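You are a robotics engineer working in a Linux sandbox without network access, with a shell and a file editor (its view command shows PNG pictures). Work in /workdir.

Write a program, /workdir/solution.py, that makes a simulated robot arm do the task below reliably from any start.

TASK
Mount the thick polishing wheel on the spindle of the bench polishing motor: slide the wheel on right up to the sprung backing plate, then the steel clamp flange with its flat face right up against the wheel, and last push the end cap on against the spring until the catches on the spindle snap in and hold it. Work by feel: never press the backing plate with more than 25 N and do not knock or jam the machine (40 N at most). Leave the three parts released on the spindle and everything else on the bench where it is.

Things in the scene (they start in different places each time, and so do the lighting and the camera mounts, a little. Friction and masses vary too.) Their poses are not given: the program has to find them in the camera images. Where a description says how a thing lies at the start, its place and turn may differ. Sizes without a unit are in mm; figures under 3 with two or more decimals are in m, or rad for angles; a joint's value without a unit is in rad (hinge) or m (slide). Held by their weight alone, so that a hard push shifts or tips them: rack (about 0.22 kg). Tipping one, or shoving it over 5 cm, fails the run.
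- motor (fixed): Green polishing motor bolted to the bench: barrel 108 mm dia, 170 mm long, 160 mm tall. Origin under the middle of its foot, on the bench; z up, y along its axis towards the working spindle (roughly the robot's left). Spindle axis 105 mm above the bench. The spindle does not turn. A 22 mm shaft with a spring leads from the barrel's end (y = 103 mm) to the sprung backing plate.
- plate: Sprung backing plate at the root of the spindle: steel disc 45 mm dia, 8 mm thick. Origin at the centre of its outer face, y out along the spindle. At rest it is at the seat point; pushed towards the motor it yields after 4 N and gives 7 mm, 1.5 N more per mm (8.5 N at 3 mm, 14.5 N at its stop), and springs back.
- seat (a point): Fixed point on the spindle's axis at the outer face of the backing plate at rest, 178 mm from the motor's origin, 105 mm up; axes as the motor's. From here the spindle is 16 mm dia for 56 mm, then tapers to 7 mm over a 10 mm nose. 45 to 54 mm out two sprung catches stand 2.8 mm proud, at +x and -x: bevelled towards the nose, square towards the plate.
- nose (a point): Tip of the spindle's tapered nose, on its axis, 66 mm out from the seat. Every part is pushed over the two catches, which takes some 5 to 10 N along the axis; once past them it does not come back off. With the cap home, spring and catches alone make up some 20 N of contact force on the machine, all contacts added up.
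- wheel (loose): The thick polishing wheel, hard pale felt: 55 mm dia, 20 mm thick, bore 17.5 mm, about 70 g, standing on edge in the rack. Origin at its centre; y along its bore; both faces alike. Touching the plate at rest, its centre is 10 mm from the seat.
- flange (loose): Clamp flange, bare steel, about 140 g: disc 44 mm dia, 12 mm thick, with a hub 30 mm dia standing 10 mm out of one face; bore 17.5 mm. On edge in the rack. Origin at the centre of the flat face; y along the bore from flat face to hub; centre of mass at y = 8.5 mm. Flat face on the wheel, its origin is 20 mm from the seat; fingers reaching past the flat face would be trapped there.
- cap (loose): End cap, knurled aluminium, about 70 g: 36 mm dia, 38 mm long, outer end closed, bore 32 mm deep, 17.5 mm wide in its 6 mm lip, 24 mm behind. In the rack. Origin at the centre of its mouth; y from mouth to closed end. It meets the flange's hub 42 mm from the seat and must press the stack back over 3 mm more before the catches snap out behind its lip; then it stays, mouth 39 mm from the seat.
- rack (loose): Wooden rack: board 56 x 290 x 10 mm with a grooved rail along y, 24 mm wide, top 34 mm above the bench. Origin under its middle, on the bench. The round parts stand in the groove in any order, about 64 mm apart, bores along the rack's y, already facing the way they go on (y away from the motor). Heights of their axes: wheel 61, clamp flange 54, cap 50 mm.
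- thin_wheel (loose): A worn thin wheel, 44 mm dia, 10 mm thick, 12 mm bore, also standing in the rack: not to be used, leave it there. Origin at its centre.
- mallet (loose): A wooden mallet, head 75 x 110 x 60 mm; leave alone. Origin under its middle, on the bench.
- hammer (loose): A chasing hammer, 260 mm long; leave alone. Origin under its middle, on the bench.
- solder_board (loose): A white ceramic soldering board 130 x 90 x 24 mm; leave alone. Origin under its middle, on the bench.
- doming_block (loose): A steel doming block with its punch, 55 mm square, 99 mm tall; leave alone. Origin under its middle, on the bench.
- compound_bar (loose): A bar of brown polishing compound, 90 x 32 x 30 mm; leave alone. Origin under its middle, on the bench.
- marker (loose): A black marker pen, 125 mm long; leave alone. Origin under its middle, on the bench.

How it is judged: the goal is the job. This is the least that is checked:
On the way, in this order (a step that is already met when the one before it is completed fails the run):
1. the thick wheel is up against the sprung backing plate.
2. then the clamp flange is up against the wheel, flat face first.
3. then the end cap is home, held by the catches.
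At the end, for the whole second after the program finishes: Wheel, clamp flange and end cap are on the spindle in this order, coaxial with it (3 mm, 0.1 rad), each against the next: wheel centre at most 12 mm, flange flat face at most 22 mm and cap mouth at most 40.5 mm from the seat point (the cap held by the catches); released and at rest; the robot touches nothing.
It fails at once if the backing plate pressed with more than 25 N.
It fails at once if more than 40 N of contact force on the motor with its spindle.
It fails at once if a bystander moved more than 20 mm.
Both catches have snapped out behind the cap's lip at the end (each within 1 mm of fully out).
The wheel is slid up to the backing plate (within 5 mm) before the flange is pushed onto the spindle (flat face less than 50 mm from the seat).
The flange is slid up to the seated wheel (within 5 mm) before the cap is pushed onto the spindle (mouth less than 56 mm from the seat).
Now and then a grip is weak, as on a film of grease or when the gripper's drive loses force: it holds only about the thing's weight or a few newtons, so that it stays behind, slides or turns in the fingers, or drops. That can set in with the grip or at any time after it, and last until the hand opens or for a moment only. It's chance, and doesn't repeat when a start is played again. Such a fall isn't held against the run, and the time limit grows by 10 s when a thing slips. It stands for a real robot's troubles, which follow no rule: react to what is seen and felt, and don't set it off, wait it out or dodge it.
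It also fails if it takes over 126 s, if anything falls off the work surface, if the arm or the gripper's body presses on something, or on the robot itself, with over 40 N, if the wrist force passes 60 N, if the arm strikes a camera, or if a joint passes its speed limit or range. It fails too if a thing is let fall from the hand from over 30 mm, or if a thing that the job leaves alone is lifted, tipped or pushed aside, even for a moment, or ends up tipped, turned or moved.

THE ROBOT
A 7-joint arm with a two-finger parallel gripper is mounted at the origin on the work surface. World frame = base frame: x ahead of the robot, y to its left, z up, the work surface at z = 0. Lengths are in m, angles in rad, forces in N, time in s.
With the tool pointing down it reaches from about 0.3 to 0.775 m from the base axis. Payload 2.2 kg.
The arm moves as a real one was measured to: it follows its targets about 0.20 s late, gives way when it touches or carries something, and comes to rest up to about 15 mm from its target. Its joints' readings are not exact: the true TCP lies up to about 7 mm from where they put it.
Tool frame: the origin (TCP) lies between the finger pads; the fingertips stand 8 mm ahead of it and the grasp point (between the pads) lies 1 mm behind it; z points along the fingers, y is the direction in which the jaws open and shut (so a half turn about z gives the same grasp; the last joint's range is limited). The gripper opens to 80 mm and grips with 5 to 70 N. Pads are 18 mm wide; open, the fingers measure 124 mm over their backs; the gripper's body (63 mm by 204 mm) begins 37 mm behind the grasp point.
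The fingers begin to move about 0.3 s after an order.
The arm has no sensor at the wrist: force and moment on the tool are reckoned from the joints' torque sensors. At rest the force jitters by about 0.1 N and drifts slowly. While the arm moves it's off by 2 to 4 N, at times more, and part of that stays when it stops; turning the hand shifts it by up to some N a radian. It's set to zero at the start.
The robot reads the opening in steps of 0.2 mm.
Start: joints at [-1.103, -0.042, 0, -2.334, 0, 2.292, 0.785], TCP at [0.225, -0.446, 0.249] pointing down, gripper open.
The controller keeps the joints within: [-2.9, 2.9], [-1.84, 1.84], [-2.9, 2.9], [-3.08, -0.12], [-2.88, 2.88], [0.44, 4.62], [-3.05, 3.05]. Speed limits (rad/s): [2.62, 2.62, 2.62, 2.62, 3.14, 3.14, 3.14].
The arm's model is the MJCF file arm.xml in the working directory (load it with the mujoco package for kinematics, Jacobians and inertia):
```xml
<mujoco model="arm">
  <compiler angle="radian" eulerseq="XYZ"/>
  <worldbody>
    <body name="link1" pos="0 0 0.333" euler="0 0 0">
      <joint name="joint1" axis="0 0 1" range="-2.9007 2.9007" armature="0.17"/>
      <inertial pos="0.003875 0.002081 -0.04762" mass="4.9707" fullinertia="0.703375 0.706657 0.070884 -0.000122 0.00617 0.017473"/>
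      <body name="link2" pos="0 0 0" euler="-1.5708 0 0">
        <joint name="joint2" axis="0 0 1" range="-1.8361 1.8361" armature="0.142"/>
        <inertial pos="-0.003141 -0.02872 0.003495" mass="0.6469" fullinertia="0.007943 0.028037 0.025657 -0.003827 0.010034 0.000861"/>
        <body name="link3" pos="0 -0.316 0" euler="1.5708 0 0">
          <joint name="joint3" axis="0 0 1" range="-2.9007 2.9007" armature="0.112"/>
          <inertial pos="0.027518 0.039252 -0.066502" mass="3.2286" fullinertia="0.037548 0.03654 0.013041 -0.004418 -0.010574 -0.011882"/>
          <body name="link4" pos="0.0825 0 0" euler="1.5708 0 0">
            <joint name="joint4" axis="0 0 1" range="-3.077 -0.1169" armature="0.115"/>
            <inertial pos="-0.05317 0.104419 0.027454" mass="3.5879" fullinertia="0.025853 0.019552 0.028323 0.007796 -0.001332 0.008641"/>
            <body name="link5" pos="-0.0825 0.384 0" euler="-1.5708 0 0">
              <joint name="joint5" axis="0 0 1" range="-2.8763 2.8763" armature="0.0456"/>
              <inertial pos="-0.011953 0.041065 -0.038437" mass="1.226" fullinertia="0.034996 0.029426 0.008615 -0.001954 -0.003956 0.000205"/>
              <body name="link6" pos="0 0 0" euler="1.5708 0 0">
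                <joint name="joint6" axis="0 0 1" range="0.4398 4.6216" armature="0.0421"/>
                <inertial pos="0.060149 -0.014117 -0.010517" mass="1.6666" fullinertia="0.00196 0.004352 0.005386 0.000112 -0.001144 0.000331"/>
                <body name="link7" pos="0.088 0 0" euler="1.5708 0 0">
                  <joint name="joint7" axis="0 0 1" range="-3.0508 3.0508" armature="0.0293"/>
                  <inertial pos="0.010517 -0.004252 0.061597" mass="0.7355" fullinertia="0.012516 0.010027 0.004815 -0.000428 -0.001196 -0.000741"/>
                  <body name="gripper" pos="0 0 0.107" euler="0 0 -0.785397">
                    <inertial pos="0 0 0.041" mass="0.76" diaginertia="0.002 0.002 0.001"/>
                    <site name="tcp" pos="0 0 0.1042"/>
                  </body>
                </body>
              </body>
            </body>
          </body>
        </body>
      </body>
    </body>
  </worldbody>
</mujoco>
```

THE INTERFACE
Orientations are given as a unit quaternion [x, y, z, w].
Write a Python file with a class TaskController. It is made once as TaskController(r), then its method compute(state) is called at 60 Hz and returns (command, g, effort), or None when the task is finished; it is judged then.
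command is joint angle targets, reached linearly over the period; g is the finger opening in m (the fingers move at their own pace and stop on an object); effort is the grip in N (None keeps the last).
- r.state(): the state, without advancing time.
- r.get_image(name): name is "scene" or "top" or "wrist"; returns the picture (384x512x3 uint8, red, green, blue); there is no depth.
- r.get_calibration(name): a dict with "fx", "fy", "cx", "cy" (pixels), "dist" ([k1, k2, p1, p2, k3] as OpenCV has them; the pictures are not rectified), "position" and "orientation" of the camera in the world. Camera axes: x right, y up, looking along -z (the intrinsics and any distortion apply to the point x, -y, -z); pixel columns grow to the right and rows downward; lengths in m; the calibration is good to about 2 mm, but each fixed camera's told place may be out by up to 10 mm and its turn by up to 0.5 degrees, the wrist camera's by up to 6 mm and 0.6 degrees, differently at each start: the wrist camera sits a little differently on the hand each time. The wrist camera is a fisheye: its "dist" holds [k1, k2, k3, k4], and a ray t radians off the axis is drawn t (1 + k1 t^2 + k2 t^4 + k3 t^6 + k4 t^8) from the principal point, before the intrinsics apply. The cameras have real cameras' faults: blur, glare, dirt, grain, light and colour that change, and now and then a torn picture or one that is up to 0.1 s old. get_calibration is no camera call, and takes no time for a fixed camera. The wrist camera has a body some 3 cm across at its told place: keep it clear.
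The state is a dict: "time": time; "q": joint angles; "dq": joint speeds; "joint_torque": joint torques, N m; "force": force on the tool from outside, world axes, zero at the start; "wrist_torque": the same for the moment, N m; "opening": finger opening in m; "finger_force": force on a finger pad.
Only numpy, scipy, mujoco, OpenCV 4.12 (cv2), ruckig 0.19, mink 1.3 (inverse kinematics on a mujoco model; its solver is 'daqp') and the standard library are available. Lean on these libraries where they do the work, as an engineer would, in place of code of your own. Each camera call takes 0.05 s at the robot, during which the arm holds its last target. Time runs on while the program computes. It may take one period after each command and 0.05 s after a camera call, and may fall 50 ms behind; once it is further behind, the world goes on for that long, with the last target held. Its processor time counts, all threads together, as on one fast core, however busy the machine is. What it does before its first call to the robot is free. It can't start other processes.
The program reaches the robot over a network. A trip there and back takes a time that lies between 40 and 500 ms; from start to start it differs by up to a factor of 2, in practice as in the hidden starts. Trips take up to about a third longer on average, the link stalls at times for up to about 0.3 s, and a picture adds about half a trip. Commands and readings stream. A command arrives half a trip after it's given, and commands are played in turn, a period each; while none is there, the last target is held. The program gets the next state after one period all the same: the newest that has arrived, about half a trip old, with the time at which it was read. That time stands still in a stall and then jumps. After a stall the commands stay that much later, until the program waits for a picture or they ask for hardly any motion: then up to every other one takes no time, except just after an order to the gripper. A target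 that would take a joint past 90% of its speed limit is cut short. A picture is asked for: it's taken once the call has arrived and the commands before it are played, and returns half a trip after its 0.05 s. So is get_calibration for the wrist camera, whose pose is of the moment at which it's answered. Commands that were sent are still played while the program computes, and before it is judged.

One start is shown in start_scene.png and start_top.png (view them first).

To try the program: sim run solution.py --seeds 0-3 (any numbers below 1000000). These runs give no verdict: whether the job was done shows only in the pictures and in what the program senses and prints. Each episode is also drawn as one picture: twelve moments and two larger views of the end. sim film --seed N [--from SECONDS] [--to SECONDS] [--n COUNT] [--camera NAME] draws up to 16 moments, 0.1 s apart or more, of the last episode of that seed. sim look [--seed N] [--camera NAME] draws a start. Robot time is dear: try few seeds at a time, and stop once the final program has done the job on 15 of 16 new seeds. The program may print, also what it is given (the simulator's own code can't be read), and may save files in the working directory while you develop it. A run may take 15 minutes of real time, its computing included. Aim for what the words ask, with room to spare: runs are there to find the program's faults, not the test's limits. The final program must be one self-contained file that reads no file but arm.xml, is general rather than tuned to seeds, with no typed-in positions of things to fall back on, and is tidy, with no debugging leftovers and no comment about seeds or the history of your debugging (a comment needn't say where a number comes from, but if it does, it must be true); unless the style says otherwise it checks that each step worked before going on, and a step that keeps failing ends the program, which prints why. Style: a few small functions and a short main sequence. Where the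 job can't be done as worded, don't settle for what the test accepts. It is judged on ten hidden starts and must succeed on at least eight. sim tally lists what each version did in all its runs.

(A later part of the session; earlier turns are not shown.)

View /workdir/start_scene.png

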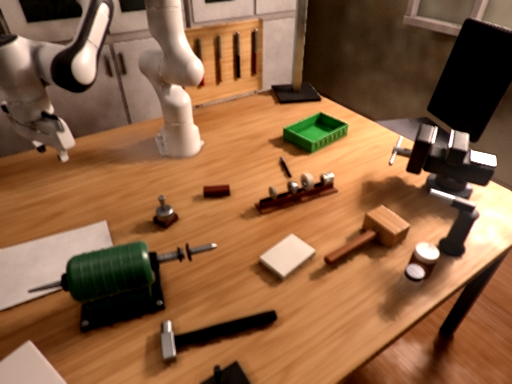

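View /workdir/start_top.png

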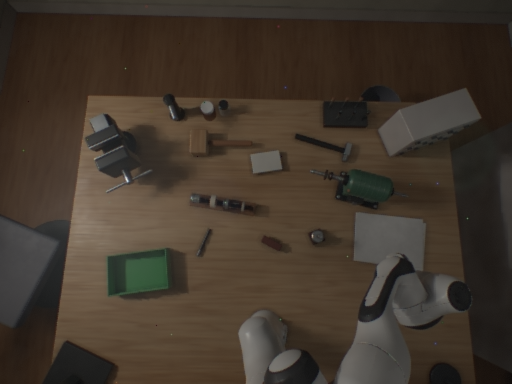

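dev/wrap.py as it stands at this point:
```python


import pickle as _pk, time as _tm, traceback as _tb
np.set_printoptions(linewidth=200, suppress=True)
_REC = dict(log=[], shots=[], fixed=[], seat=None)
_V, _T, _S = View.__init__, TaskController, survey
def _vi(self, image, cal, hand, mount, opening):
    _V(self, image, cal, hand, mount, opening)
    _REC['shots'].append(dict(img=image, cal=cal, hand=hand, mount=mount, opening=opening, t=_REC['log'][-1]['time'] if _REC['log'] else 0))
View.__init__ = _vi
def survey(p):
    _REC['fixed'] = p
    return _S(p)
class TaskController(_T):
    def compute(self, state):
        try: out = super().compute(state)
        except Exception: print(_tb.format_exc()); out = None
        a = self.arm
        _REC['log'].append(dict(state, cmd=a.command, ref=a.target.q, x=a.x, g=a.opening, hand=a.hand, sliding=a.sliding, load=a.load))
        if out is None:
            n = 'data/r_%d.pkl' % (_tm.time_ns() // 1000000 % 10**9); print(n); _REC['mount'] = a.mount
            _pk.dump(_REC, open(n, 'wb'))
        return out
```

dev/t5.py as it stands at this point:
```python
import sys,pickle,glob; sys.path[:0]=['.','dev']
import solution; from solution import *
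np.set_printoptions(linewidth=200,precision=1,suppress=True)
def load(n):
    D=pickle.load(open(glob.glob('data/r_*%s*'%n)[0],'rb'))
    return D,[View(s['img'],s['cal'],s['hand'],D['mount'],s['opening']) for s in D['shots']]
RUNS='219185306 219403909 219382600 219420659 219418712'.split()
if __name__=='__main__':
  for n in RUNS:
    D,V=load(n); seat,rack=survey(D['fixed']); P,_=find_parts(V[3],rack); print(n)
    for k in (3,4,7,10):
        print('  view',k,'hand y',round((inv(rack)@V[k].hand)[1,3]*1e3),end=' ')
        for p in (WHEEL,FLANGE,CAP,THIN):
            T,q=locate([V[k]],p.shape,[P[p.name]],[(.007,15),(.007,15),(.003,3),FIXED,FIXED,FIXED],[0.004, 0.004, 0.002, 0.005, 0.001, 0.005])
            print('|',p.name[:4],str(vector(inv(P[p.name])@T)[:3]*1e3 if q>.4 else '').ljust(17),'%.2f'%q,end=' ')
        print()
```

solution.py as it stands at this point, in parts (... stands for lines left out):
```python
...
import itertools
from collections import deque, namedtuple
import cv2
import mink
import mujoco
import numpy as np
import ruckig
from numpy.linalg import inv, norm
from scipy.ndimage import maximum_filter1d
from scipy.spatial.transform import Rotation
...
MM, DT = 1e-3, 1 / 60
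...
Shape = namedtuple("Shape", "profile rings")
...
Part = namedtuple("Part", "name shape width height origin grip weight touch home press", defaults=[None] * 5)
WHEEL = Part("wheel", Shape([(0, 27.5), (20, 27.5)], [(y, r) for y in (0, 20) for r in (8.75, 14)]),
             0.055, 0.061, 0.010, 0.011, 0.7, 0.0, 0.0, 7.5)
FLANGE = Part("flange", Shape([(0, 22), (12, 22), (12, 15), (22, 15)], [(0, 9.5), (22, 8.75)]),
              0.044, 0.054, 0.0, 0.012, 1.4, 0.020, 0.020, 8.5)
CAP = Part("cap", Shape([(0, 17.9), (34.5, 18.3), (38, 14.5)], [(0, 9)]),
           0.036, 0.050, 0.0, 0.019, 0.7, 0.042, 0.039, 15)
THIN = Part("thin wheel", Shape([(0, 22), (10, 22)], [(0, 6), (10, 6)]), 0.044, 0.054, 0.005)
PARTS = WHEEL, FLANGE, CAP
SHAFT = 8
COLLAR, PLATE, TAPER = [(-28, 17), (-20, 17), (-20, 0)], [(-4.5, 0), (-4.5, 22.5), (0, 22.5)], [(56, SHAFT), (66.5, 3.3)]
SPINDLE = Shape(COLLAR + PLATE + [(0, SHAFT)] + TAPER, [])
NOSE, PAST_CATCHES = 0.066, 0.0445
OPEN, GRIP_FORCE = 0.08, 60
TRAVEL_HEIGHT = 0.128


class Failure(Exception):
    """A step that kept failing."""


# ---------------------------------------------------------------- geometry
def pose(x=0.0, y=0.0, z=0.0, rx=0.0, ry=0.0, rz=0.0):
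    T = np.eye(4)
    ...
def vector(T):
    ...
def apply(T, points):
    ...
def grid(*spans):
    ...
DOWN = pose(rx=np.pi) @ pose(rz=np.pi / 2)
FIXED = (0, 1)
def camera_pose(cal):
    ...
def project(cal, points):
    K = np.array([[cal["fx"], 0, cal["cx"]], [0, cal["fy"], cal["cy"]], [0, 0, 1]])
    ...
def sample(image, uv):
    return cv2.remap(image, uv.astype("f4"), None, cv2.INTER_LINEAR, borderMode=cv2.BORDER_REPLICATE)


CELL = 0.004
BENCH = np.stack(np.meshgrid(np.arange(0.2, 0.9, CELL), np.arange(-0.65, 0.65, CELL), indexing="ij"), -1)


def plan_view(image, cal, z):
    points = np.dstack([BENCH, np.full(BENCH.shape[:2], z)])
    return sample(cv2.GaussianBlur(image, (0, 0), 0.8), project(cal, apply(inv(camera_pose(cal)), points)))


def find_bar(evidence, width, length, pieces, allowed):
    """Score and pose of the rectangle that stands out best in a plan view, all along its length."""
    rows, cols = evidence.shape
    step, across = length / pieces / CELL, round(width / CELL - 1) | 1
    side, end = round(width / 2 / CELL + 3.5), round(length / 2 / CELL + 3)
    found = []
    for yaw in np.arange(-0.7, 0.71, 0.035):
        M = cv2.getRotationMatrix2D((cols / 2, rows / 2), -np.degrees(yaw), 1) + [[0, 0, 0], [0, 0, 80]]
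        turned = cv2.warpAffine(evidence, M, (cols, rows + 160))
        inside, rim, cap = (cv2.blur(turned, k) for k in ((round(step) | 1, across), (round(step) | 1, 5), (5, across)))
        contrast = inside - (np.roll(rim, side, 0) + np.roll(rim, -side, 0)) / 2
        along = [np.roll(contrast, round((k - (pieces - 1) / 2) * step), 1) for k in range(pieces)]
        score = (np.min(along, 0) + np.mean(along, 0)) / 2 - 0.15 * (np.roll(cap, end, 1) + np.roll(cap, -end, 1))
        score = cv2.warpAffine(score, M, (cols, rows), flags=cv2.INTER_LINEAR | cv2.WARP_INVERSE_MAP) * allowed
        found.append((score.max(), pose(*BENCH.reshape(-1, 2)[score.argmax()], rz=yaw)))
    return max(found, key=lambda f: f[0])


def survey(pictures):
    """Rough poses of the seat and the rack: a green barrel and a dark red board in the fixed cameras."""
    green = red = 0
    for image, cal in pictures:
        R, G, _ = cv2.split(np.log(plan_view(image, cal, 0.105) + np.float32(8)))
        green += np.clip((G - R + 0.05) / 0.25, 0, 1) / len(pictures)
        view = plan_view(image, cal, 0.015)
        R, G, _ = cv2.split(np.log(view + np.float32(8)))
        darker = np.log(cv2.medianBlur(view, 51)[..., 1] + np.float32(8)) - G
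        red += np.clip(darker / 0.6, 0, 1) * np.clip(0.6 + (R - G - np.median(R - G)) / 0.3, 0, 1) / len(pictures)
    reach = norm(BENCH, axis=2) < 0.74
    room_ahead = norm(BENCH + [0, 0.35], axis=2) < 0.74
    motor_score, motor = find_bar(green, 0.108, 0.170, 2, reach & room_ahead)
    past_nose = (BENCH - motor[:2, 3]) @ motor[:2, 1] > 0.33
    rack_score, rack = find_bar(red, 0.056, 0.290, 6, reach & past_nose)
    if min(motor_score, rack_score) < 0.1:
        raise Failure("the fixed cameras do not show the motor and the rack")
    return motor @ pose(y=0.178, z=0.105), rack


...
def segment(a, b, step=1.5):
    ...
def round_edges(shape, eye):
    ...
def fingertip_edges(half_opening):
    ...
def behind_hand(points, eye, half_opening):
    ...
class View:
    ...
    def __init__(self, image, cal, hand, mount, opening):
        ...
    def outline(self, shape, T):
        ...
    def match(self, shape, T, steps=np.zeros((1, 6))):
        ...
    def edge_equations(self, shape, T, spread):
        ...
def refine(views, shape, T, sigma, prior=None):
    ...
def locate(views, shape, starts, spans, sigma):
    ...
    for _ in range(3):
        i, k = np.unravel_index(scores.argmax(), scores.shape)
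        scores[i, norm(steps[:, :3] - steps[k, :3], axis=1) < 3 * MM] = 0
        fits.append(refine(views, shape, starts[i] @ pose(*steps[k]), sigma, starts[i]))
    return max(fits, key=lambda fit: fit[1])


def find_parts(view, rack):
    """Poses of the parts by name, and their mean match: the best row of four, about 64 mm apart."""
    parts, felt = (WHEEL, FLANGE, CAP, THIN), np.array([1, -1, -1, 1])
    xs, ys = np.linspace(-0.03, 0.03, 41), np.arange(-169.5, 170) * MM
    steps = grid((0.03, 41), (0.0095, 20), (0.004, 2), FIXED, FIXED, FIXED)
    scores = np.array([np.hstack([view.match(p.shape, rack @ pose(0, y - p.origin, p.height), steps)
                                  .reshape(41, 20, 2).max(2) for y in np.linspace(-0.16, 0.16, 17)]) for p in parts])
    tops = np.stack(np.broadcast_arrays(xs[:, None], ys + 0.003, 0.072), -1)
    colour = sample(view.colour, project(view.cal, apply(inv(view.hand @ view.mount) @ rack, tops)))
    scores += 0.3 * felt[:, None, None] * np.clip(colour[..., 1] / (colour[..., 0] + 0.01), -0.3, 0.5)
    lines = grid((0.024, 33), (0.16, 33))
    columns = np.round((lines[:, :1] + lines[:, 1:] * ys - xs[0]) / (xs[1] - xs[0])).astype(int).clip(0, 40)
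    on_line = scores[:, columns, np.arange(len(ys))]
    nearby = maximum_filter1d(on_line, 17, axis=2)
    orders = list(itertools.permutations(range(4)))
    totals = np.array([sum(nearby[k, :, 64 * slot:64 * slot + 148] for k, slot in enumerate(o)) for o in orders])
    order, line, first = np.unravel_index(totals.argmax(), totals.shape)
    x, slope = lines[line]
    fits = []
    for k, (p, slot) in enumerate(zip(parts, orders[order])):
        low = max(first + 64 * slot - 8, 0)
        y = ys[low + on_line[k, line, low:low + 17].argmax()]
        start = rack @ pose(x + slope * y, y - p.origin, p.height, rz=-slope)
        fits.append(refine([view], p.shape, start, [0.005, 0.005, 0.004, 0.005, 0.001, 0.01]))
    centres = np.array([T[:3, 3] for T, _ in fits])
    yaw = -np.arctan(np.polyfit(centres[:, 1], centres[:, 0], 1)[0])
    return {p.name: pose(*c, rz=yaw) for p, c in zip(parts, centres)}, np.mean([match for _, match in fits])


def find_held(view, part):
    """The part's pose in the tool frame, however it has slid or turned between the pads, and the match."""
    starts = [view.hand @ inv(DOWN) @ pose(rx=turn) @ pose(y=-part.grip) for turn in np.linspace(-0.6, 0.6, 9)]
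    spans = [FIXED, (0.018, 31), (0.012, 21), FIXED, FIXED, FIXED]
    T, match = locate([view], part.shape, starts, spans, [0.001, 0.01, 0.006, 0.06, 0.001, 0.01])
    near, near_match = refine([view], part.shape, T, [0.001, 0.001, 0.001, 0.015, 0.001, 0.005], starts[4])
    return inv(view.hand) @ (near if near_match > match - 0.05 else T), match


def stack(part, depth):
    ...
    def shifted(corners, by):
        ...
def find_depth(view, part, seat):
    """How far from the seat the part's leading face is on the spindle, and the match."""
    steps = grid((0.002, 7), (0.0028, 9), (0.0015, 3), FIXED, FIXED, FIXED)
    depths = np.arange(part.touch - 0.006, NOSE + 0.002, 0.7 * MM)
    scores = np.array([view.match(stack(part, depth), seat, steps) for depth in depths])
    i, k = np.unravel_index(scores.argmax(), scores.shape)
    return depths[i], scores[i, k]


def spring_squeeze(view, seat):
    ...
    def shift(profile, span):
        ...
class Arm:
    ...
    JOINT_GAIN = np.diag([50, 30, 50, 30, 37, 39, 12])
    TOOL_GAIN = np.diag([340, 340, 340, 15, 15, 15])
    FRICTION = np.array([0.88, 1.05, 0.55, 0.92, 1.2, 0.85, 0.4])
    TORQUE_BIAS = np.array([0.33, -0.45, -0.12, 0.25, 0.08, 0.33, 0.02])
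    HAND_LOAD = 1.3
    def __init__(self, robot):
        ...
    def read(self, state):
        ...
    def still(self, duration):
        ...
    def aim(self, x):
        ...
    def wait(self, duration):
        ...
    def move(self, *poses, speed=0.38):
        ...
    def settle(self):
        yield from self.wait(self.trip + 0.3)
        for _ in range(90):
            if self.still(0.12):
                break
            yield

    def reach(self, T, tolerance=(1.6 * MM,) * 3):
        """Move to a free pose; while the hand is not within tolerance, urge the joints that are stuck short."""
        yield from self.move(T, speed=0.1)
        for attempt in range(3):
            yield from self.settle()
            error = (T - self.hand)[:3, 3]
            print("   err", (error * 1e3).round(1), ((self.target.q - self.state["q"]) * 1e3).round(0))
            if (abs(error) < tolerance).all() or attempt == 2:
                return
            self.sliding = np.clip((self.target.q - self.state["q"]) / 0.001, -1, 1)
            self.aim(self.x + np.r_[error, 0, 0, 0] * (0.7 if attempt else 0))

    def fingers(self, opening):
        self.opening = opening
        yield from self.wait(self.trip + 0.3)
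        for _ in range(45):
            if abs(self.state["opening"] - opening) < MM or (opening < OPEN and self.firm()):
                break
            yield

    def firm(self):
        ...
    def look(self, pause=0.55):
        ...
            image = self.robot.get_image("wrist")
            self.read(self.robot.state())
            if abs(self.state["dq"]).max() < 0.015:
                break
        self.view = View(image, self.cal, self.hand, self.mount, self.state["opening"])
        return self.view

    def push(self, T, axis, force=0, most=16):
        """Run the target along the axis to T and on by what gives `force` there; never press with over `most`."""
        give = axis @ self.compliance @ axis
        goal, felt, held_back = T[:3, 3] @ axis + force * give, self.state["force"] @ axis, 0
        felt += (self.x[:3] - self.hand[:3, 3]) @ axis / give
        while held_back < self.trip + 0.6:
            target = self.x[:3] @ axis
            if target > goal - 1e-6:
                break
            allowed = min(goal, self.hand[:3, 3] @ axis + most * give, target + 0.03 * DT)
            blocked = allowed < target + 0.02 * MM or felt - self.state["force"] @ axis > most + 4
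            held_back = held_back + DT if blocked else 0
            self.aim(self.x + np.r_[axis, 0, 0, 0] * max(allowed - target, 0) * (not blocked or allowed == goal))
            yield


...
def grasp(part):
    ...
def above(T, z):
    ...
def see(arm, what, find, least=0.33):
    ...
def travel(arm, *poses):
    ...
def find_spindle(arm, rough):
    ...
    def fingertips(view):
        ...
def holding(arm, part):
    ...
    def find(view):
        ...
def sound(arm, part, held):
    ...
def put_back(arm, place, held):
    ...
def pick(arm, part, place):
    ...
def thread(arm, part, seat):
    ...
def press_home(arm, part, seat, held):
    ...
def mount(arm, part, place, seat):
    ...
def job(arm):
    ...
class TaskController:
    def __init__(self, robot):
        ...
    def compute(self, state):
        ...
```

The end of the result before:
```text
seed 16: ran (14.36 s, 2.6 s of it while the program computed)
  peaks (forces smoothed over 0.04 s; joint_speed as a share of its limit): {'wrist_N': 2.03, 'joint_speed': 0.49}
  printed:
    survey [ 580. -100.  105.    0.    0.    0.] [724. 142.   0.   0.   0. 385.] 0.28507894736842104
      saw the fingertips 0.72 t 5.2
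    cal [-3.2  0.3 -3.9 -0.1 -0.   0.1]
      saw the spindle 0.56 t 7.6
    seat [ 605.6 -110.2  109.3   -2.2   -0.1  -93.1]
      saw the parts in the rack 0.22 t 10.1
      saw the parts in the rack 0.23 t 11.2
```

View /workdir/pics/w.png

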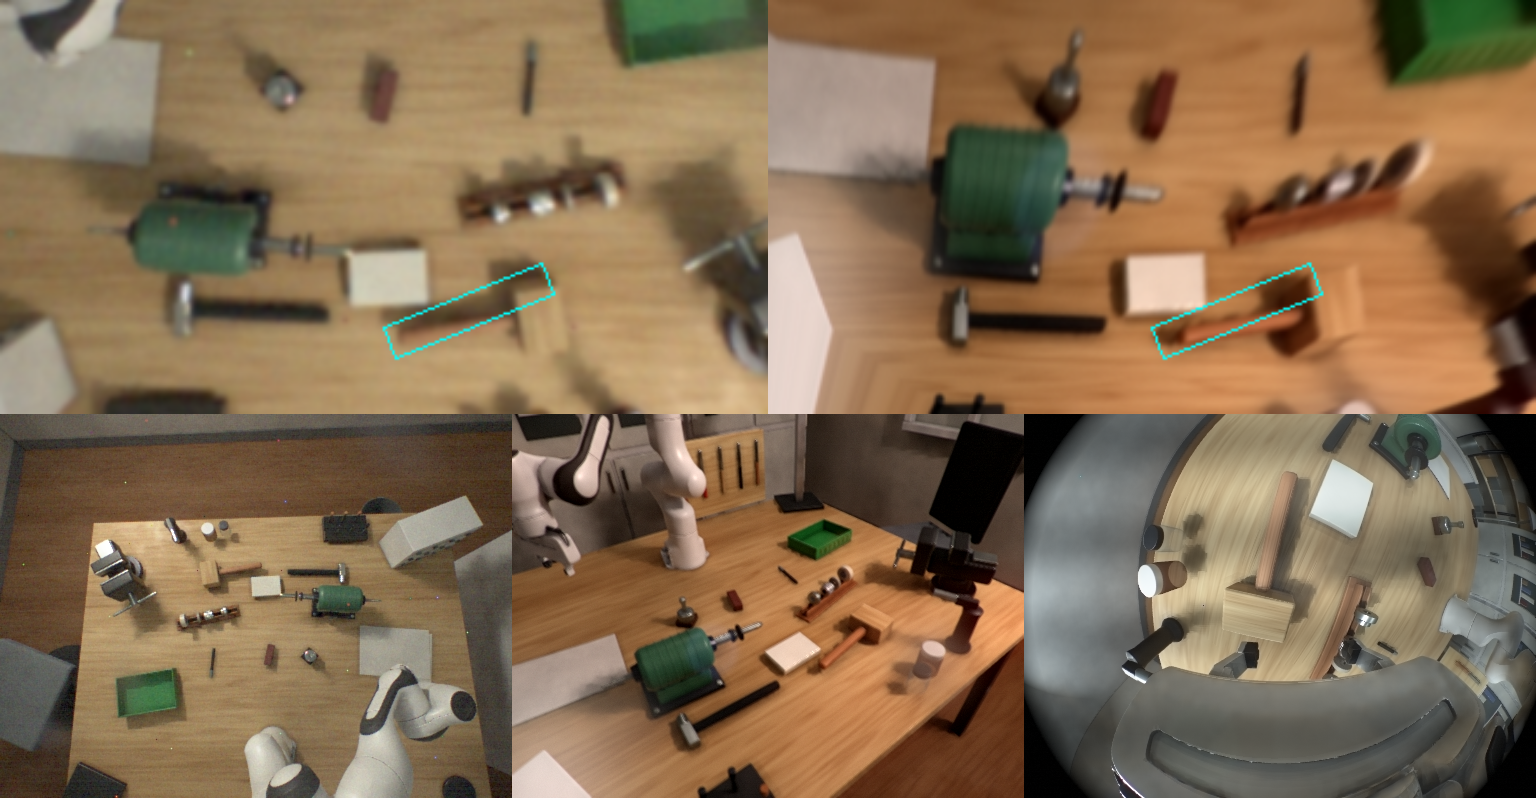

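```bash
cd /workdir; cat > dev/t11.py <<'E'
import sys,pickle,glob; sys.path[:0]=['.','dev']
from solution import *
from multiprocessing import Pool
np.set_printoptions(linewidth=220,precision=2,suppress=True)
S=[]; seen=set()
for f in sorted(glob.glob('data/[pr]*.pkl')):
    D=pickle.load(open(f,'rb')); F=D['fixed'] if 'fixed' in D else [(D[c],D[c+'_cal']) for c in('top','scene')]
    key=tuple(F[0][1]['position'].round(5))
    if key not in seen: seen.add(key); S.append(F)
def ev(F,mode):
    red=grey=0
    for image,cal in F:
        view=plan_view(image,cal,0.015); R,G,_=cv2.split(np.log(view+np.float32(8)))
        darker=np.log(cv2.medianBlur(view,51)[...,1]+np.float32(8))-G
        red+=np.clip(darker/0.6,0,1)*np.clip(0.6+(R-G-np.median(R-G))/0.3,0,1)/2
        view=plan_view(image,cal,0.055); R,G,B=cv2.split(np.log(view+np.float32(8))-np.log(cv2.medianBlur(view,51)+np.float32(8)))
        grey+=np.clip((B-R-.08)/.25,0,1)*np.clip(1+(G+.3)/.4,0,1)/2
    if mode==0: return red
    if mode==1: return np.minimum(red+grey,1)
    if mode==2: return np.minimum(red+grey,1)*np.clip(cv2.blur(red,(15,9))/.2,0,1)
    if mode==3: return np.minimum(red+grey,1)*np.clip(cv2.blur(red,(15,9))/.2,0,1)*np.clip(.4+cv2.blur(grey,(31,13))/.15,0,1)
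def one(F):
    reach=norm(BENCH,axis=2)<.74; out=[]
    seat,_=survey(F); allowed=reach&((BENCH-seat[:2,3])@seat[:2,1]>.152)
    for mode in range(4):
        e=ev(F,mode); s,T=find_bar(e,.056,.29,6,allowed); s2,T2=find_bar(e,.056,.29,6,allowed&(norm(BENCH-T[:2,3],axis=2)>.13))
        out.append('%.2f/%.2f %s'%(s,s2,vector(T)[[0,1,5]]))
    v=plan_view(*F[0],.03); c=apply(T,np.array([[1,1,0],[1,-1,0],[-1,-1,0],[-1,1,0]])*[.028,.145,0])[:,:2]
    cv2.polylines(v,[np.round((c-BENCH[0,0])/CELL)[:,::-1].astype('i4')],True,(0,255,255))
    return ' | '.join(o.ljust(30) for o in out),np.hstack([v[30:160,150:],(np.dstack([e]*3)*255).astype('u1')[30:160,150:]])
R=Pool(4).map(one,S); ims=[r[1] for r in R]
for r in R: print(r[0])
while len(ims)%5: ims.append(ims[0]*0)
cv2.imwrite('pics/w.png',np.vstack([np.hstack(ims[i:i+5]) for i in range(0,len(ims),5)])[...,::-1])
E
OMP_NUM_THREADS=1 python dev/t11.py
```

View /workdir/pics/w.png

```text
0.33/0.10 [ 0.51  0.23 -0.17]  | 0.40/0.10 [ 0.51  0.26 -0.14]  | 0.40/0.10 [ 0.51  0.26 -0.14]  | 0.43/0.09 [ 0.51  0.26 -0.17] 
0.21/0.05 [ 0.55  0.33 -0.03]  | 0.26/0.13 [ 0.55  0.32 -0.14]  | 0.27/0.05 [ 0.55  0.32 -0.14]  | 0.36/0.05 [ 0.55  0.33 -0.07] 
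0.33/0.10 [0.56 0.23 0.07]     | 0.39/0.17 [0.56 0.23 0.11]     | 0.40/0.10 [0.55 0.28 0.18]     | 0.47/0.09 [0.55 0.27 0.14]    
0.32/0.20 [ 0.49  0.23 -0.21]  | 0.37/0.19 [ 0.49  0.23 -0.21]  | 0.37/0.20 [ 0.49  0.23 -0.21]  | 0.42/0.12 [ 0.48  0.21 -0.14] 
0.43/0.08 [ 0.48  0.27 -0.21]  | 0.44/0.13 [ 0.48  0.27 -0.21]  | 0.44/0.09 [ 0.48  0.27 -0.21]  | 0.38/0.09 [ 0.48  0.31 -0.17] 
0.34/0.20 [ 0.42  0.28 -0.31]  | 0.44/0.21 [ 0.42  0.28 -0.31]  | 0.44/0.22 [ 0.42  0.28 -0.31]  | 0.50/0.20 [ 0.42  0.29 -0.28] 
0.37/0.12 [ 0.53  0.31 -0.17]  | 0.34/0.10 [ 0.53  0.31 -0.14]  | 0.36/0.13 [ 0.53  0.31 -0.17]  | 0.43/0.08 [ 0.52  0.31 -0.17] 
0.24/0.09 [ 0.51  0.32 -0.14]  | 0.30/0.09 [ 0.51  0.32 -0.14]  | 0.33/0.09 [ 0.51  0.32 -0.1 ]  | 0.41/0.07 [ 0.51  0.29 -0.07] 
0.40/0.13 [0.56 0.25 0.21]     | 0.53/0.22 [0.55 0.27 0.21]     | 0.54/0.10 [0.55 0.27 0.21]     | 0.55/0.10 [0.54 0.3  0.21]    
0.42/0.11 [0.51 0.31 0.25]     | 0.44/0.16 [0.51 0.33 0.25]     | 0.44/0.11 [0.51 0.33 0.25]     | 0.48/0.09 [0.5  0.33 0.25]    
0.39/0.08 [0.48 0.3  0.14]     | 0.49/0.12 [0.48 0.29 0.18]     | 0.49/0.09 [0.48 0.29 0.18]     | 0.54/0.10 [0.48 0.31 0.18]    
0.10/0.10 [ 0.54  0.26 -0.28]  | 0.28/0.10 [ 0.56  0.25 -0.24]  | 0.29/0.12 [ 0.56  0.25 -0.24]  | 0.36/0.10 [ 0.56  0.25 -0.24] 
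0.20/0.09 [ 0.49  0.25 -0.24]  | 0.31/0.15 [ 0.48  0.24 -0.21]  | 0.31/0.11 [ 0.48  0.24 -0.21]  | 0.41/0.12 [ 0.48  0.24 -0.17] 
0.35/0.18 [0.52 0.26 0.11]     | 0.46/0.16 [0.52 0.27 0.11]     | 0.47/0.18 [0.52 0.27 0.11]     | 0.52/0.09 [0.52 0.27 0.11]    
0.33/0.08 [ 0.5   0.25 -0.35]  | 0.39/0.18 [ 0.5   0.26 -0.35]  | 0.40/0.09 [ 0.5   0.26 -0.35]  | 0.47/0.09 [ 0.51  0.27 -0.31] 
0.33/0.21 [0.72 0.14 0.39]     | 0.32/0.28 [0.54 0.27 0.07]     | 0.32/0.30 [0.54 0.27 0.07]     | 0.40/0.17 [0.53 0.27 0.18]    
0.26/0.12 [ 0.57  0.22 -0.07]  | 0.35/0.11 [ 0.58  0.23 -0.03]  | 0.35/0.11 [ 0.58  0.23 -0.07]  | 0.45/0.09 [0.57 0.25 0.  ]    
0.23/0.17 [ 0.49  0.27 -0.14]  | 0.34/0.16 [ 0.49  0.27 -0.1 ]  | 0.34/0.18 [ 0.49  0.27 -0.1 ]  | 0.42/0.13 [ 0.49  0.27 -0.1 ] 
0.28/0.08 [ 0.54  0.3  -0.03]  | 0.33/0.16 [0.52 0.34 0.07]     | 0.34/0.10 [0.52 0.34 0.04]     | 0.49/0.07 [0.52 0.33 0.07]    
0.42/0.07 [0.5  0.29 0.  ]     | 0.47/0.15 [0.5  0.3  0.04]     | 0.48/0.07 [0.5  0.3  0.04]     | 0.47/0.06 [0.5  0.3  0.04]    
0.23/0.06 [0.5  0.27 0.25]     | 0.34/0.13 [0.48 0.34 0.35]     | 0.35/0.11 [0.48 0.34 0.35]     | 0.40/0.10 [0.48 0.31 0.25]    
0.28/0.06 [ 0.49  0.34 -0.21]  | 0.37/0.08 [ 0.48  0.33 -0.21]  | 0.48/0.08 [ 0.48  0.33 -0.21]  | 0.48/0.09 [ 0.48  0.33 -0.21] 
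0.32/0.26 [0.54 0.27 0.21]     | 0.31/0.24 [0.55 0.25 0.21]     | 0.32/0.27 [0.55 0.25 0.21]     | 0.42/0.29 [0.54 0.29 0.21]
```

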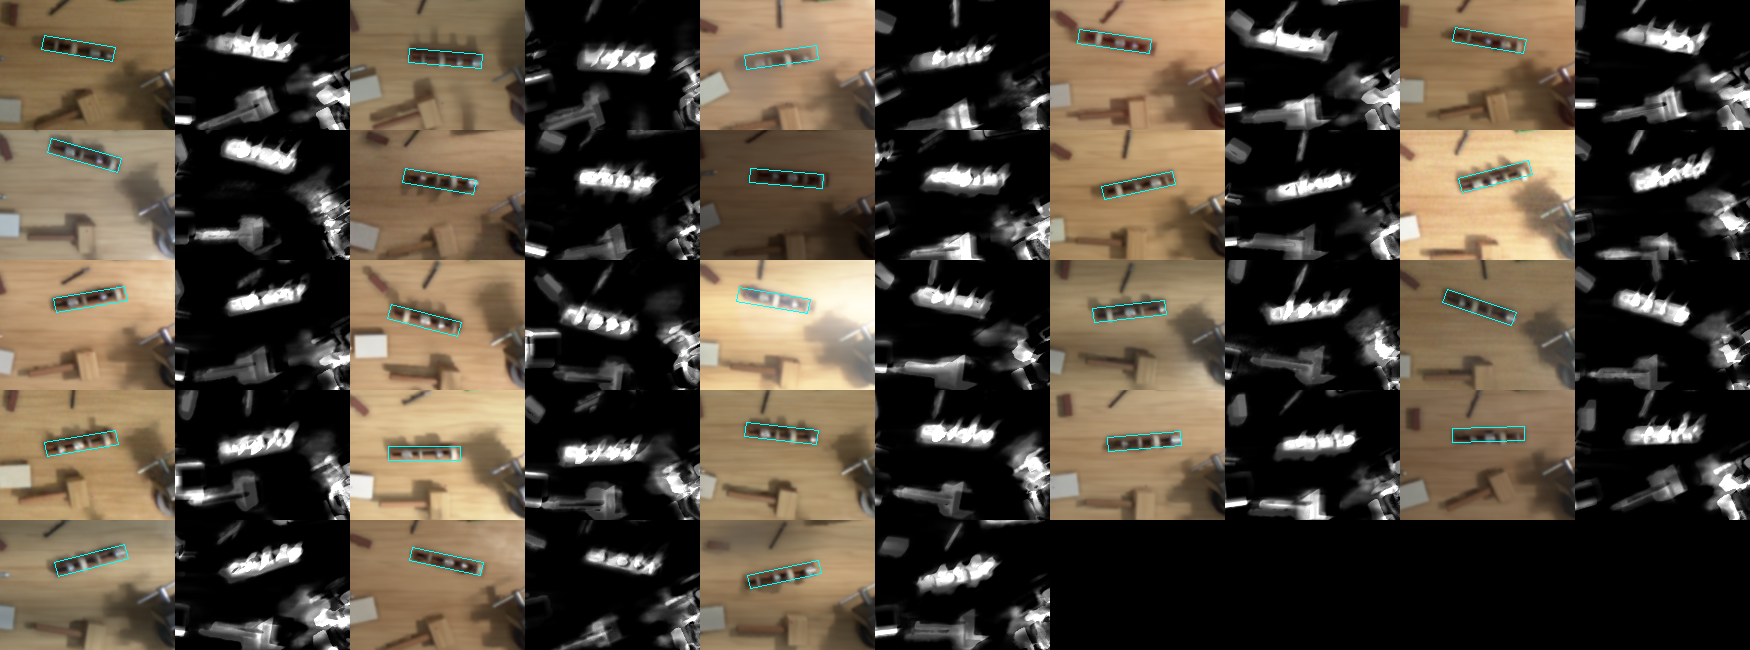

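```bash
cd /workdir; cp solution.py dev/v3_solution.py; python - <<'E'
s=open('solution.py').read()
a=s.index("def plan_view"); b=s.index("def find_bar")
s=s[:a]+'''def plan_view(image, cal, z):
    """Log colours of the plane at height z, and the same relative to their surroundings, as R, G, B maps."""
    points = np.dstack([BENCH, np.full(BENCH.shape[:2], z)])
    view = sample(cv2.GaussianBlur(image, (0, 0), 0.8), project(cal, apply(inv(camera_pose(cal)), points)))
    colour, around = (np.log(v.transpose(2, 0, 1) + np.float32(8)) for v in (view, cv2.medianBlur(view, 51)))
    return colour, colour - around


'''+s[b:]
a=s.index("def survey"); b=s.index("    reach = norm(BENCH")
s=s[:a]+'''def survey(pictures):
    """Rough poses of the seat and the rack, from a green barrel and a dark red board with grey things on it."""
    maps = []
    for image, cal in pictures:
        (R, G, _), _ = plan_view(image, cal, 0.105)
        green = np.clip((G - R + 0.05) / 0.25, 0, 1)
        (R, G, _), (_, light, _) = plan_view(image, cal, 0.015)
        red = np.clip(-light / 0.6, 0, 1) * np.clip(0.6 + (R - G - np.median(R - G)) / 0.3, 0, 1)
        _, (R, light, B) = plan_view(image, cal, 0.055)
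        maps.append((green, red, np.clip((B - R - 0.08) / 0.25, 0, 1) * np.clip(1.75 + light / 0.4, 0, 1)))
    green, red, grey = np.mean(maps, axis=0)
    near_both = np.minimum(cv2.blur(red, (15, 9)) / 0.2, 1) * np.minimum(0.4 + cv2.blur(grey, (31, 13)) / 0.15, 1)
'''+s[b:]
s=s.replace("find_bar(red, 0.056","find_bar(np.minimum(red + grey, 1) * near_both, 0.056")
s=s.replace("    return depths[i], scores[i, k]","    return depths[i], view.match(part.shape, seat @ pose(*steps[k]) @ pose(y=depths[i]))[0]")
a=s.index("    def reach(self"); b=s.index("    def fingers(")
s=s[:a]+'''    def reach(self, T, slack=0.002):
        """Move to a free pose, to within slack along y and tighter across; urge on joints that stick."""
        yield from self.move(T, speed=0.1)
        for gain in (0, 0.7, 0.7):
            yield from self.settle()
            error = (T - self.hand)[:3, 3]
            if (abs(error) < (0.0018, slack, 0.0018)).all():
                return
            self.sliding = np.clip((self.target.q - self.state["q"]) / 0.001, -1, 1)
            self.aim(self.x + np.r_[gain * error, 0, 0, 0])
        yield from self.settle()
        if norm((T - self.hand)[:3, 3]) > 0.006:
            raise Failure("the arm does not reach its target")

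'''+s[b:]
a=s.index("    def push(self"); b=s.index("class TaskController")
s=s[:a]+'''    def push(self, T, axis, force=0):
        """Run the target along the axis to T, and beyond by what presses with `force`, unless it is felt to jam."""
        give = axis @ self.compliance @ axis
        goal = T[:3, 3] @ axis + force * give
        unloaded = self.state["force"] @ axis + (self.x[:3] - self.hand[:3, 3]) @ axis / give
        jammed = 0
        while (target := self.x[:3] @ axis) < goal - 0.1 * MM and jammed < self.trip + 0.6:
            step = min(0.03 * DT, goal - target, self.hand[:3, 3] @ axis + MOST_PUSH * give - target)
            if step > 0.02 * MM and unloaded - self.state["force"] @ axis < MOST_PUSH + 4:
                self.aim(self.x + np.r_[step * axis, 0, 0, 0])
                jammed = 0
            else:
                jammed += DT
            yield

    def release(self):
        """Take the load off the hand where it is, then open the fingers."""
        yield from self.move(pose(*self.hand[:3, 3], *self.x[3:]) @ pose(y=-MM) @ DOWN, speed=0.06)
        self.load = 0
        yield from self.fingers(OPEN)


# ---------------------------------------------------------------- the job

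def grasp(part):
    """The hand in the part's frame."""
    return pose(y=part.grip) @ DOWN


def above(T, z):
    return pose(z=max(z - T[2, 3], 0)) @ T


def travel(arm, *poses):
    yield from arm.move(above(pose(*arm.x) @ DOWN, TRAVEL_HEIGHT), above(poses[0], TRAVEL_HEIGHT), *poses)


def see(arm, what, find, least=0.33):
    """Take wrist pictures until find(view) matches well enough; returns what it found."""
    for pause in (0.55, 0.1, 0.1):
        found, match = find((yield from arm.look(pause)))
        if match > least:
            return found
    raise Failure(f"the wrist camera does not show {what}")


def find_spindle(arm, rough):
    """Calibrate the wrist camera on the fingertips at two openings, then measure the seat from two places."""
    wide = yield from arm.look(0)
    arm.opening = 0.03
    over = rough @ pose(y=0.07, z=0.045) @ DOWN
    yield from arm.move(above(over, 0.22), over)
    tips = yield from see(arm, "the fingertips", lambda view: find_fingertips([wide, view]))
    arm.opening, arm.mount = OPEN, inv(tips) @ arm.mount
    spans = [(0.054, 55), (0.036, 25), (0.008, 3), FIXED, FIXED, (0.18, 7)]
    sigma = [0.03, 0.03, 0.006, 0.008, 0.001, 0.15]
    seat = yield from see(arm, "the spindle", lambda view: locate([view], SPINDLE, [rough], spans, sigma), 0.42)
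    first = arm.view
    yield from arm.move(seat @ pose(y=0.105, z=0.005) @ DOWN, speed=0.15)
    return (yield from see(arm, "the spindle", lambda view: refine([first, view], SPINDLE, seat, sigma), 0.42))


def holding(arm, part):
    """The part's pose in the hand, or None if the fingers are empty."""
    def find(view):
        return (None, 1) if arm.state["finger_force"] < 0.2 else find_held(view, part)

    return (yield from see(arm, f"the {part.name} in the hand", find))


def sound(arm, part, held):
    """Whether the fingers press the part and it sits between the pads as it was gripped."""
    if held is None or not arm.firm():
        return False
    _, back, up, turn = vector(grasp(part) @ held)[:4]
    return abs(back) < 3.5 * MM and abs(up + turn * part.grip) < 4 * MM and abs(turn) < 0.12


def put_back(arm, part, place, held):
    """Stand the part in the groove again, tilting the hand no more than keeps the camera clear."""
    if held is not None:
        turn = vector(grasp(part) @ held)[3]
        left = turn - np.clip(turn, -0.45, 0.45)
        centre = pose(y=part.grip)
        yield from arm.reach(place @ centre @ pose(z=0.002 + 0.02 * abs(left), rx=left) @ inv(held @ centre), 0.004)
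    arm.load = 0
    yield from arm.fingers(OPEN)


def pick(arm, part, place):
    """Take the part just out of the groove with a sound grip; returns where it stood."""
    for _ in range(TRIES):
        yield from travel(arm, place @ pose(z=0.048) @ grasp(part))
        place = yield from see(arm, f"the {part.name} in the rack", lambda view: find_in_rack(view, part, place))
        yield from arm.reach(place @ grasp(part))
        yield from arm.fingers(part.width - SQUEEZE)
        arm.load = part.weight
        yield from arm.move(place @ pose(z=0.012) @ grasp(part), speed=0.05)
        held = yield from holding(arm, part)
        if sound(arm, part, held):
            return place
        print(f"The grip on the {part.name} failed on lifting: gripping it again.")
        yield from put_back(arm, part, place, held)
    raise Failure(f"the {part.name} keeps slipping out of the grip")


def thread(arm, part, seat, held):
    """Push the part over the catches in steps, watching for slip; backs off if it slips or sticks.

    Returns its pose in the hand and whether it is now on the spindle.
    """
    yield from arm.reach(seat @ pose(y=NOSE + 0.007) @ inv(held), 0.004)
    for target in (0.040, 0.032, 0.025, 0.020):
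        yield from arm.push(seat @ pose(y=target) @ inv(held), -seat[:3, 1])
        depth, _ = find_depth((yield from arm.look()), part, seat)
        slip = depth - (inv(seat) @ arm.hand @ held)[1, 3]
        if depth < PAST_CATCHES:
            return (held @ pose(y=slip) if slip > 3 * MM else held), True
        if slip > 3 * MM or depth > NOSE - 0.01:
            break
    yield from arm.move(seat @ pose(y=NOSE + 0.022) @ inv(held), speed=0.05)
    held = yield from holding(arm, part)
    return held, held is None


def press_home(arm, part, seat, held):
    """Press the part against the stack and let go; grip and press again while it is not seen to be home."""
    for _ in range(TRIES):
        if sound(arm, part, held):
            yield from arm.push(seat @ pose(y=part.home) @ inv(held), -seat[:3, 1], part.press)
            yield from arm.settle()
        yield from arm.release()
        yield from travel(arm, seat @ pose(y=0.09, z=0.045) @ DOWN)
        depth = yield from see(arm, f"the {part.name} on the spindle", lambda view: find_depth(view, part, seat), 0.25)
        if depth < part.home + 3.5 * MM and (part is not CAP or spring_squeeze(arm.view, seat) > 1.2 * MM):
            return
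        print(f"The {part.name} is not home: gripping it again.")
        yield from arm.move(seat @ pose(y=depth, z=0.045) @ grasp(part))
        yield from arm.reach(seat @ pose(y=depth) @ grasp(part))
        yield from arm.fingers(part.width - SQUEEZE)
        held = inv(arm.hand) @ seat @ pose(y=depth)
    raise Failure(f"the {part.name} does not stay home")


def mount(arm, part, place, seat):
    for _ in range(TRIES):
        place = yield from pick(arm, part, place)
        yield from travel(arm, *(seat @ pose(y=NOSE + gap) @ grasp(part) for gap in (0.05, 0.022)))
        held = yield from holding(arm, part)
        if sound(arm, part, held):
            seen = find_nose(arm.view, part, seat)
            held, on_spindle = yield from thread(arm, part, seen, held)
            if on_spindle:
                return (yield from press_home(arm, part, seen, held))
        print(f"The {part.name} {'dropped' if held is None else 'slipped or stuck'}: back to the rack.")
        if held is not None:
            yield from travel(arm, place @ pose(z=0.035) @ grasp(part))
            held = yield from holding(arm, part)
        yield from put_back(arm, part, place, held)
    raise Failure(f"the {part.name} does not go over the catches")


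def job(arm):
    seat, rack = survey(arm.fixed_pictures)
    seat = yield from find_spindle(arm, seat)
    yield from travel(arm, rack @ pose(y=0.10, z=0.15) @ DOWN)
    places = yield from see(arm, "the parts in the rack", lambda view: find_parts(view, rack), 0.36)
    for part in PARTS:
        yield from mount(arm, part, places[part.name], seat)
    print("Done: wheel, flange and cap are on the spindle, and the catches hold the spring in.")


'''+s[b:]
s=s.replace('''def find_held(view''','''def find_in_rack(view, part, place):
    spans = [(0.009, 15), (0.012, 21), (0.004, 3), FIXED, FIXED, FIXED]
    return locate([view], part.shape, [place], spans, [0.005, 0.005, 0.002, 0.005, 0.001, 0.005])


def find_nose(view, part, seat):
    """The seat's pose corrected by the piece of spindle that is still bare."""
    bare = SPINDLE if part is WHEEL else Shape([(part.touch / MM + 3, SHAFT)] + TAPER, [])
    return refine([view], bare, seat, [0.002, 0.001, 0.001, 0.003, 0.001, 0.005])[0]


def find_held(view''')
s=s.replace('''def find_parts(view''','''def find_fingertips(views):
    return locate(views, None, [np.eye(4)], [(0.009, 19)] * 3 + [FIXED] * 3, [0.004] * 3 + [0.001] * 3)


def find_parts(view''')
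s=s.replace("OPEN, GRIP_FORCE = 0.08, 60\nTRAVEL_HEIGHT = 0.128\n","""OPEN, GRIP_FORCE, MOST_PUSH = 0.08, 60, 16
SQUEEZE = 0.004  # the fingers close only this far past a part's width, so they cannot pinch the machine
TRAVEL_HEIGHT, TRIES = 0.128, 4
""")
open('solution.py','w').write(s)

w=open('dev/wrap.py').read()
w=w.replace("class TaskController(_T):",'''def _log(*a): print('  [%.1f]' % _REC['log'][-1]['time'] if _REC['log'] else '', *a)
def _spy(name, fmt):
    f = globals()[name]
    def g(*a):
        out = f(*a); _log(name, fmt(out, *a)); return out
    globals()[name] = g
_mm = lambda v: (np.asarray(v) * 1e3).round(1)
_ST = dict(phase='', part=None, n={})
_spy('find_parts', lambda o, v, r: '%.2f rack offset %s' % (o[1], _mm(np.mean([vector(inv(r) @ T) for T in o[0].values()], 0))))
_spy('find_in_rack', lambda o, v, p, pl: '%s %.2f %s' % (p.name, o[1], _mm(vector(inv(pl) @ o[0])[:3])))
_spy('find_held', lambda o, v, p: '%.2f %s ff %.0f' % (o[1], _mm(vector(grasp(p) @ o[0])[:4]), _REC['log'][-1]['finger_force']))
_spy('find_depth', lambda o, v, p, s: '%.2f depth %.1f hand %s F %s' % (o[1], o[0] * 1e3, _mm(vector(inv(s) @ v.hand @ inv(grasp(p)))[:3]), _REC['log'][-1]['force'].round(1)))
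_spy('spring_squeeze', lambda o, *a: _mm(o))
def _phase(name):
    f = globals()[name]
    def g(arm, part, *a):
        key = name + ' ' + part.name; _ST['n'][key] = _ST['n'].get(key, 0) + 1
        _ST.update(phase=key, t=arm.state['time']); out = yield from f(arm, part, *a)
        _ST.update(phase='after ' + key, t=arm.state['time']); _ST['n']['after ' + key] = _ST['n'][key]; return out
    globals()[name] = g
for _n in ('pick', 'thread', 'press_home'): _phase(_n)
FAULTS = {}
class TaskController(_T):
    fault = None''')
w=w.replace("        try: out = super().compute(state)","""        f = FAULTS.get(_ST['phase'])
        if f and _ST['n'][_ST['phase']] == 1 and state['time'] > _ST['t'] + f[0] and self.arm.opening < OPEN:
            self.fault = FAULTS.pop(_ST['phase']); _log('INJECT', _ST['phase'], f)
        if self.arm.opening == OPEN: self.fault = None
        if self.fault and self.fault[1] and state['finger_force'] > .2: state = dict(state, finger_force=60.)
        try:
            out = super().compute(state)
            if out and self.fault: out = (out[0], out[1] + self.fault[3], self.fault[2])""")
w=w.replace("print(n);","print(n, 'weak samples', sum(1 for l in _REC['log'] if 1 < l['finger_force'] < 45));")
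open('dev/wrap.py','w').write(w)
E
cat > dev/go.sh <<'E'
cd /workdir; (cat solution.py dev/wrap.py; echo "FAULTS.update($2)") > dev/logged$3.py; sim run dev/logged$3.py --seeds $1 | tee dev/last$3.txt | tee -a dev/all.txt
E
cat > dev/t12.py <<'E'
exec(open('dev/t5.py').read().split("if __name__")[0])
for n in '220590526 220591176 220587480 220632138 220761012 220782294'.split():
    D,V=load(n); seat,rack=survey(D['fixed']); spans = [(0.054, 55), (0.036, 25), (0.008, 3), FIXED, FIXED, (0.18, 7)]; sigma = [0.03, 0.03, 0.006, 0.008, 0.001, 0.15]
    seat,q=locate(V[1:2],SPINDLE,[seat],spans,sigma); seat,q2=refine(V[1:3],SPINDLE,seat,sigma); P,q3=find_parts(V[3],rack); print(n,'%.2f %.2f %.2f'%(q,q2,q3),end=' ')
    M=[v for v in V[3:] if abs((h:=(inv(seat)@v.hand)[:3,3])[0])<.01 and h[2]>.035 and h[1]<.13]
    print('present',['%.1f %.2f'%tuple(np.array(find_depth(v,p,seat))*[1e3,1]) for v,p in zip(M,PARTS)],'absent',['%.1f %.2f'%tuple(np.array(find_depth(v,p,seat))*[1e3,1]) for v,p in zip([V[1]]+M,PARTS)])
E
OMP_NUM_THREADS=1 python dev/t12.py
```

```text
220590526 0.62 0.56 0.54 present ['1.0 0.60', '19.6 0.51', '38.8 0.44'] absent ['0.3 0.20', '20.3 0.27', '41.6 0.13']
220591176 0.70 0.64 0.54 present ['1.0 0.51', '20.3 0.58', '40.2 0.61'] absent ['1.0 0.31', '20.3 0.27', '42.3 0.16']
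220587480 0.52 0.48 0.49 present ['1.7 0.57', '21.0 0.61', '40.2 0.39'] absent ['1.0 0.26', '21.0 0.31', '64.0 0.20']
220632138 0.62 0.55 0.55 present ['1.0 0.64', '20.3 0.58', '40.2 0.49'] absent ['0.3 0.26', '20.3 0.32', '64.0 0.15']
220761012 0.68 0.61 0.55 present ['1.7 0.59', '19.6 0.60', '40.2 0.58'] absent ['1.0 0.21', '21.0 0.19', '41.6 0.13']
220782294 0.69 0.63 0.51 present ['2.4 0.63', '20.3 0.57', '40.2 0.54'] absent ['1.0 0.22', '21.0 0.21', '42.3 0.18']
```

```bash
cd /workdir; python - <<'E'
s=open('solution.py').read()
s=s.replace('''        depth = yield from see(arm, f"the {part.name} on the spindle", lambda view: find_depth(view, part, seat), 0.25)''','''        depth = yield from see(arm, f"the {part.name} on the spindle", lambda view: find_depth(view, part, seat),
                               0.26 if part is CAP else 0.36)''').replace("sigma), 0.42)","sigma), 0.38)")
open('solution.py','w').write(s)
E
bash dev/go.sh 16 "{'after pick wheel':(1.0,False,5,0),'thread cap':(0,True,5,0)}" A > /dev/null &
bash dev/go.sh 23 "{'thread wheel':(0,True,5,0),'thread flange':(0,True,5,0),'press_home cap':(0,True,5,0)}" B >/dev/null; wait; cat dev/lastA.txt dev/lastB.txt
```

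```text
seed 16: ran (101.9 s, 5.11 s of it while the program computed)
  peaks (forces smoothed over 0.04 s; joint_speed as a share of its limit): {'wrist_N': 15.12, 'joint_speed': 0.49}
  printed:
      [11.0] find_parts 0.55 rack offset [10.1 -2.9 55.1  0.   0.  31. ]
      [13.5] find_in_rack wheel 0.65 [-0.4  0.9  0.3]
      [17.5] find_held 0.65 [ 0.2  1.1  2.  -2.8] ff 60
      [19.0] INJECT after pick wheel (1.0, False, 5, 0)
      [21.4] find_held 0.61 [-0.   1.3  1.4  0.9] ff 5
    The wheel slipped or stuck: back to the rack.
      [24.8] find_held 0.66 [ 0.2  1.1  1.7 -2.4] ff 5
      [29.4] find_in_rack wheel 0.65 [ 0.7 -0.7 -0.1]
      [33.4] find_held 0.66 [ 0.2  1.4  2.4 -3.5] ff 61
      [37.3] find_held 0.61 [ 0.1  1.6  2.1 -0. ] ff 61
      [40.6] find_depth 0.43 depth 48.6 hand [-0.2 46.7 -2.6] F [-0.2  4.4 -2.7]
      [42.3] find_depth 0.42 depth 36.0 hand [-0.2 33.8 -2.7] F [-2.1  2.3 -4.5]
      [48.7] find_depth 0.61 depth 1.7 hand [ 1.4 84.4 46.1] F [-3.9 -0.6 -0.3]
      [51.6] find_in_rack flange 0.53 [1.4 2.3 0.4]
      [55.8] find_held 0.58 [ 0.1  1.2  1.7 -9.1] ff 60
      [59.4] find_held 0.59 [  0.    1.4   1.5 -11.1] ff 60
      [62.7] find_depth 0.39 depth 49.0 hand [-0.4 46.4 -2.5] F [-0.6  4.7 -3.5]
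      [64.3] find_depth 0.39 depth 32.9 hand [-0.5 31.5 -2.5] F [ 0.   1.9 -5.3]
      [69.9] find_depth 0.46 depth 20.3 hand [ 1.3 84.  46.3] F [-2.9 -1.5  0.2]
      [73.1] find_in_rack cap 0.62 [ 0.6  1.9 -0.6]
      [77.4] find_held 0.60 [-0.3  1.5  2.   3. ] ff 60
      [81.0] find_held 0.64 [-0.   1.6  2.   0.2] ff 60
      [81.0] INJECT thread cap (0, True, 5, 0)
      [84.4] find_depth 0.28 depth 49.3 hand [-0.2 47.4 -3.2] F [-0.7  4.3 -3.8]
      [85.9] find_depth 0.30 depth 40.9 hand [-0.3 40.8 -3.4] F [-0.5  4.9 -2.6]
      [89.6] find_depth 0.45 depth 43.7 hand [ 1.7 76.  47.3] F [-2.  -1.2 -1.6]
    The cap is not home: gripping it again.
      [99.5] find_depth 0.46 depth 39.5 hand [ 1.6 73.9 46.8] F [-2.6 -1.2 -0.6]
      [99.5] spring_squeeze 2.7
    Done: wheel, flange and cap are on the spindle, and the catches hold the spring in.
    data/r_221518617.pkl weak samples 430
seed 16 drawn, picture: /workdir/pics/film_40_16.png
1 run
seed 23: ran (89.83 s, 5.22 s of it while the program computed)
  peaks (forces smoothed over 0.04 s; joint_speed as a share of its limit): {'wrist_N': 9.77, 'joint_speed': 0.53}
  printed:
      [10.5] find_parts 0.54 rack offset [  1.9  13.6  54.6   0.    0.  -40.5]
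      [13.5] find_in_rack wheel 0.66 [2.1 4.1 0.5]
      [17.4] find_held 0.65 [-0.1  0.5  1.2  2.4] ff 60
      [20.9] find_held 0.68 [-0.2  0.6  1.1  4.9] ff 60
      [20.9] INJECT thread wheel (0, True, 5, 0)
      [24.0] find_depth 0.48 depth 48.6 hand [ 0.3 47.3 -1.4] F [ 1.3  1.5 -1.1]
      [25.5] find_depth 0.49 depth 31.8 hand [ 0.6 32.1 -1.5] F [-1.4  1.1 -0.6]
      [28.9] find_depth 0.45 depth 31.8 hand [ 1.  79.4 46.1] F [-2.9 -1.5 -0.4]
    The wheel is not home: gripping it again.
      [38.5] find_depth 0.64 depth 1.0 hand [-0.2 79.5 45.4] F [-0.7 -2.3 -0. ]
      [41.9] find_in_rack flange 0.54 [0.3 1.2 2.3]
      [45.8] find_held 0.61 [  0.   -0.1   0.6 -14.3] ff 60
      [49.5] find_held 0.70 [ -0.1   0.    0.5 -13.3] ff 60
      [49.5] INJECT thread flange (0, True, 5, 0)
      [53.0] find_depth 0.55 depth 49.0 hand [ 0.1 48.4 -1.4] F [ 0.7  3.9 -1.2]
      [54.4] find_depth 0.38 depth 31.5 hand [ 0.4 31.8 -1.5] F [-0.3 -0.9 -2.4]
      [57.8] find_depth 0.48 depth 30.1 hand [ 0.3 81.  46.1] F [ 0.  -1.7 -0.1]
    The flange is not home: gripping it again.
      [66.9] find_depth 0.61 depth 21.0 hand [ 0.7 78.5 46.1] F [-1.7 -1.  -0.7]
      [70.0] find_in_rack cap 0.54 [ 0.5  1.4 -0.6]
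      [74.0] find_held 0.63 [ 0.1  1.   0.4 -0.1] ff 60
      [77.6] find_held 0.65 [ 0.   1.3  0.1 -6.4] ff 60
      [81.0] find_depth 0.39 depth 47.2 hand [ 0.1 47.1 -1.3] F [ 1.1  3.5 -2.5]
      [82.4] find_depth 0.38 depth 40.9 hand [ 0.2 41.1 -1.6] F [ 0.6  3.6 -3.2]
      [82.4] INJECT press_home cap (0, True, 5, 0)
      [87.7] find_depth 0.47 depth 39.5 hand [ 0.8 71.9 46.2] F [-1.  -1.2 -1.2]
      [87.7] spring_squeeze 2.9
    Done: wheel, flange and cap are on the spindle, and the catches hold the spring in.
    data/r_221483781.pkl weak samples 55
seed 23 drawn, picture: /workdir/pics/film_39_23.png
1 run
```

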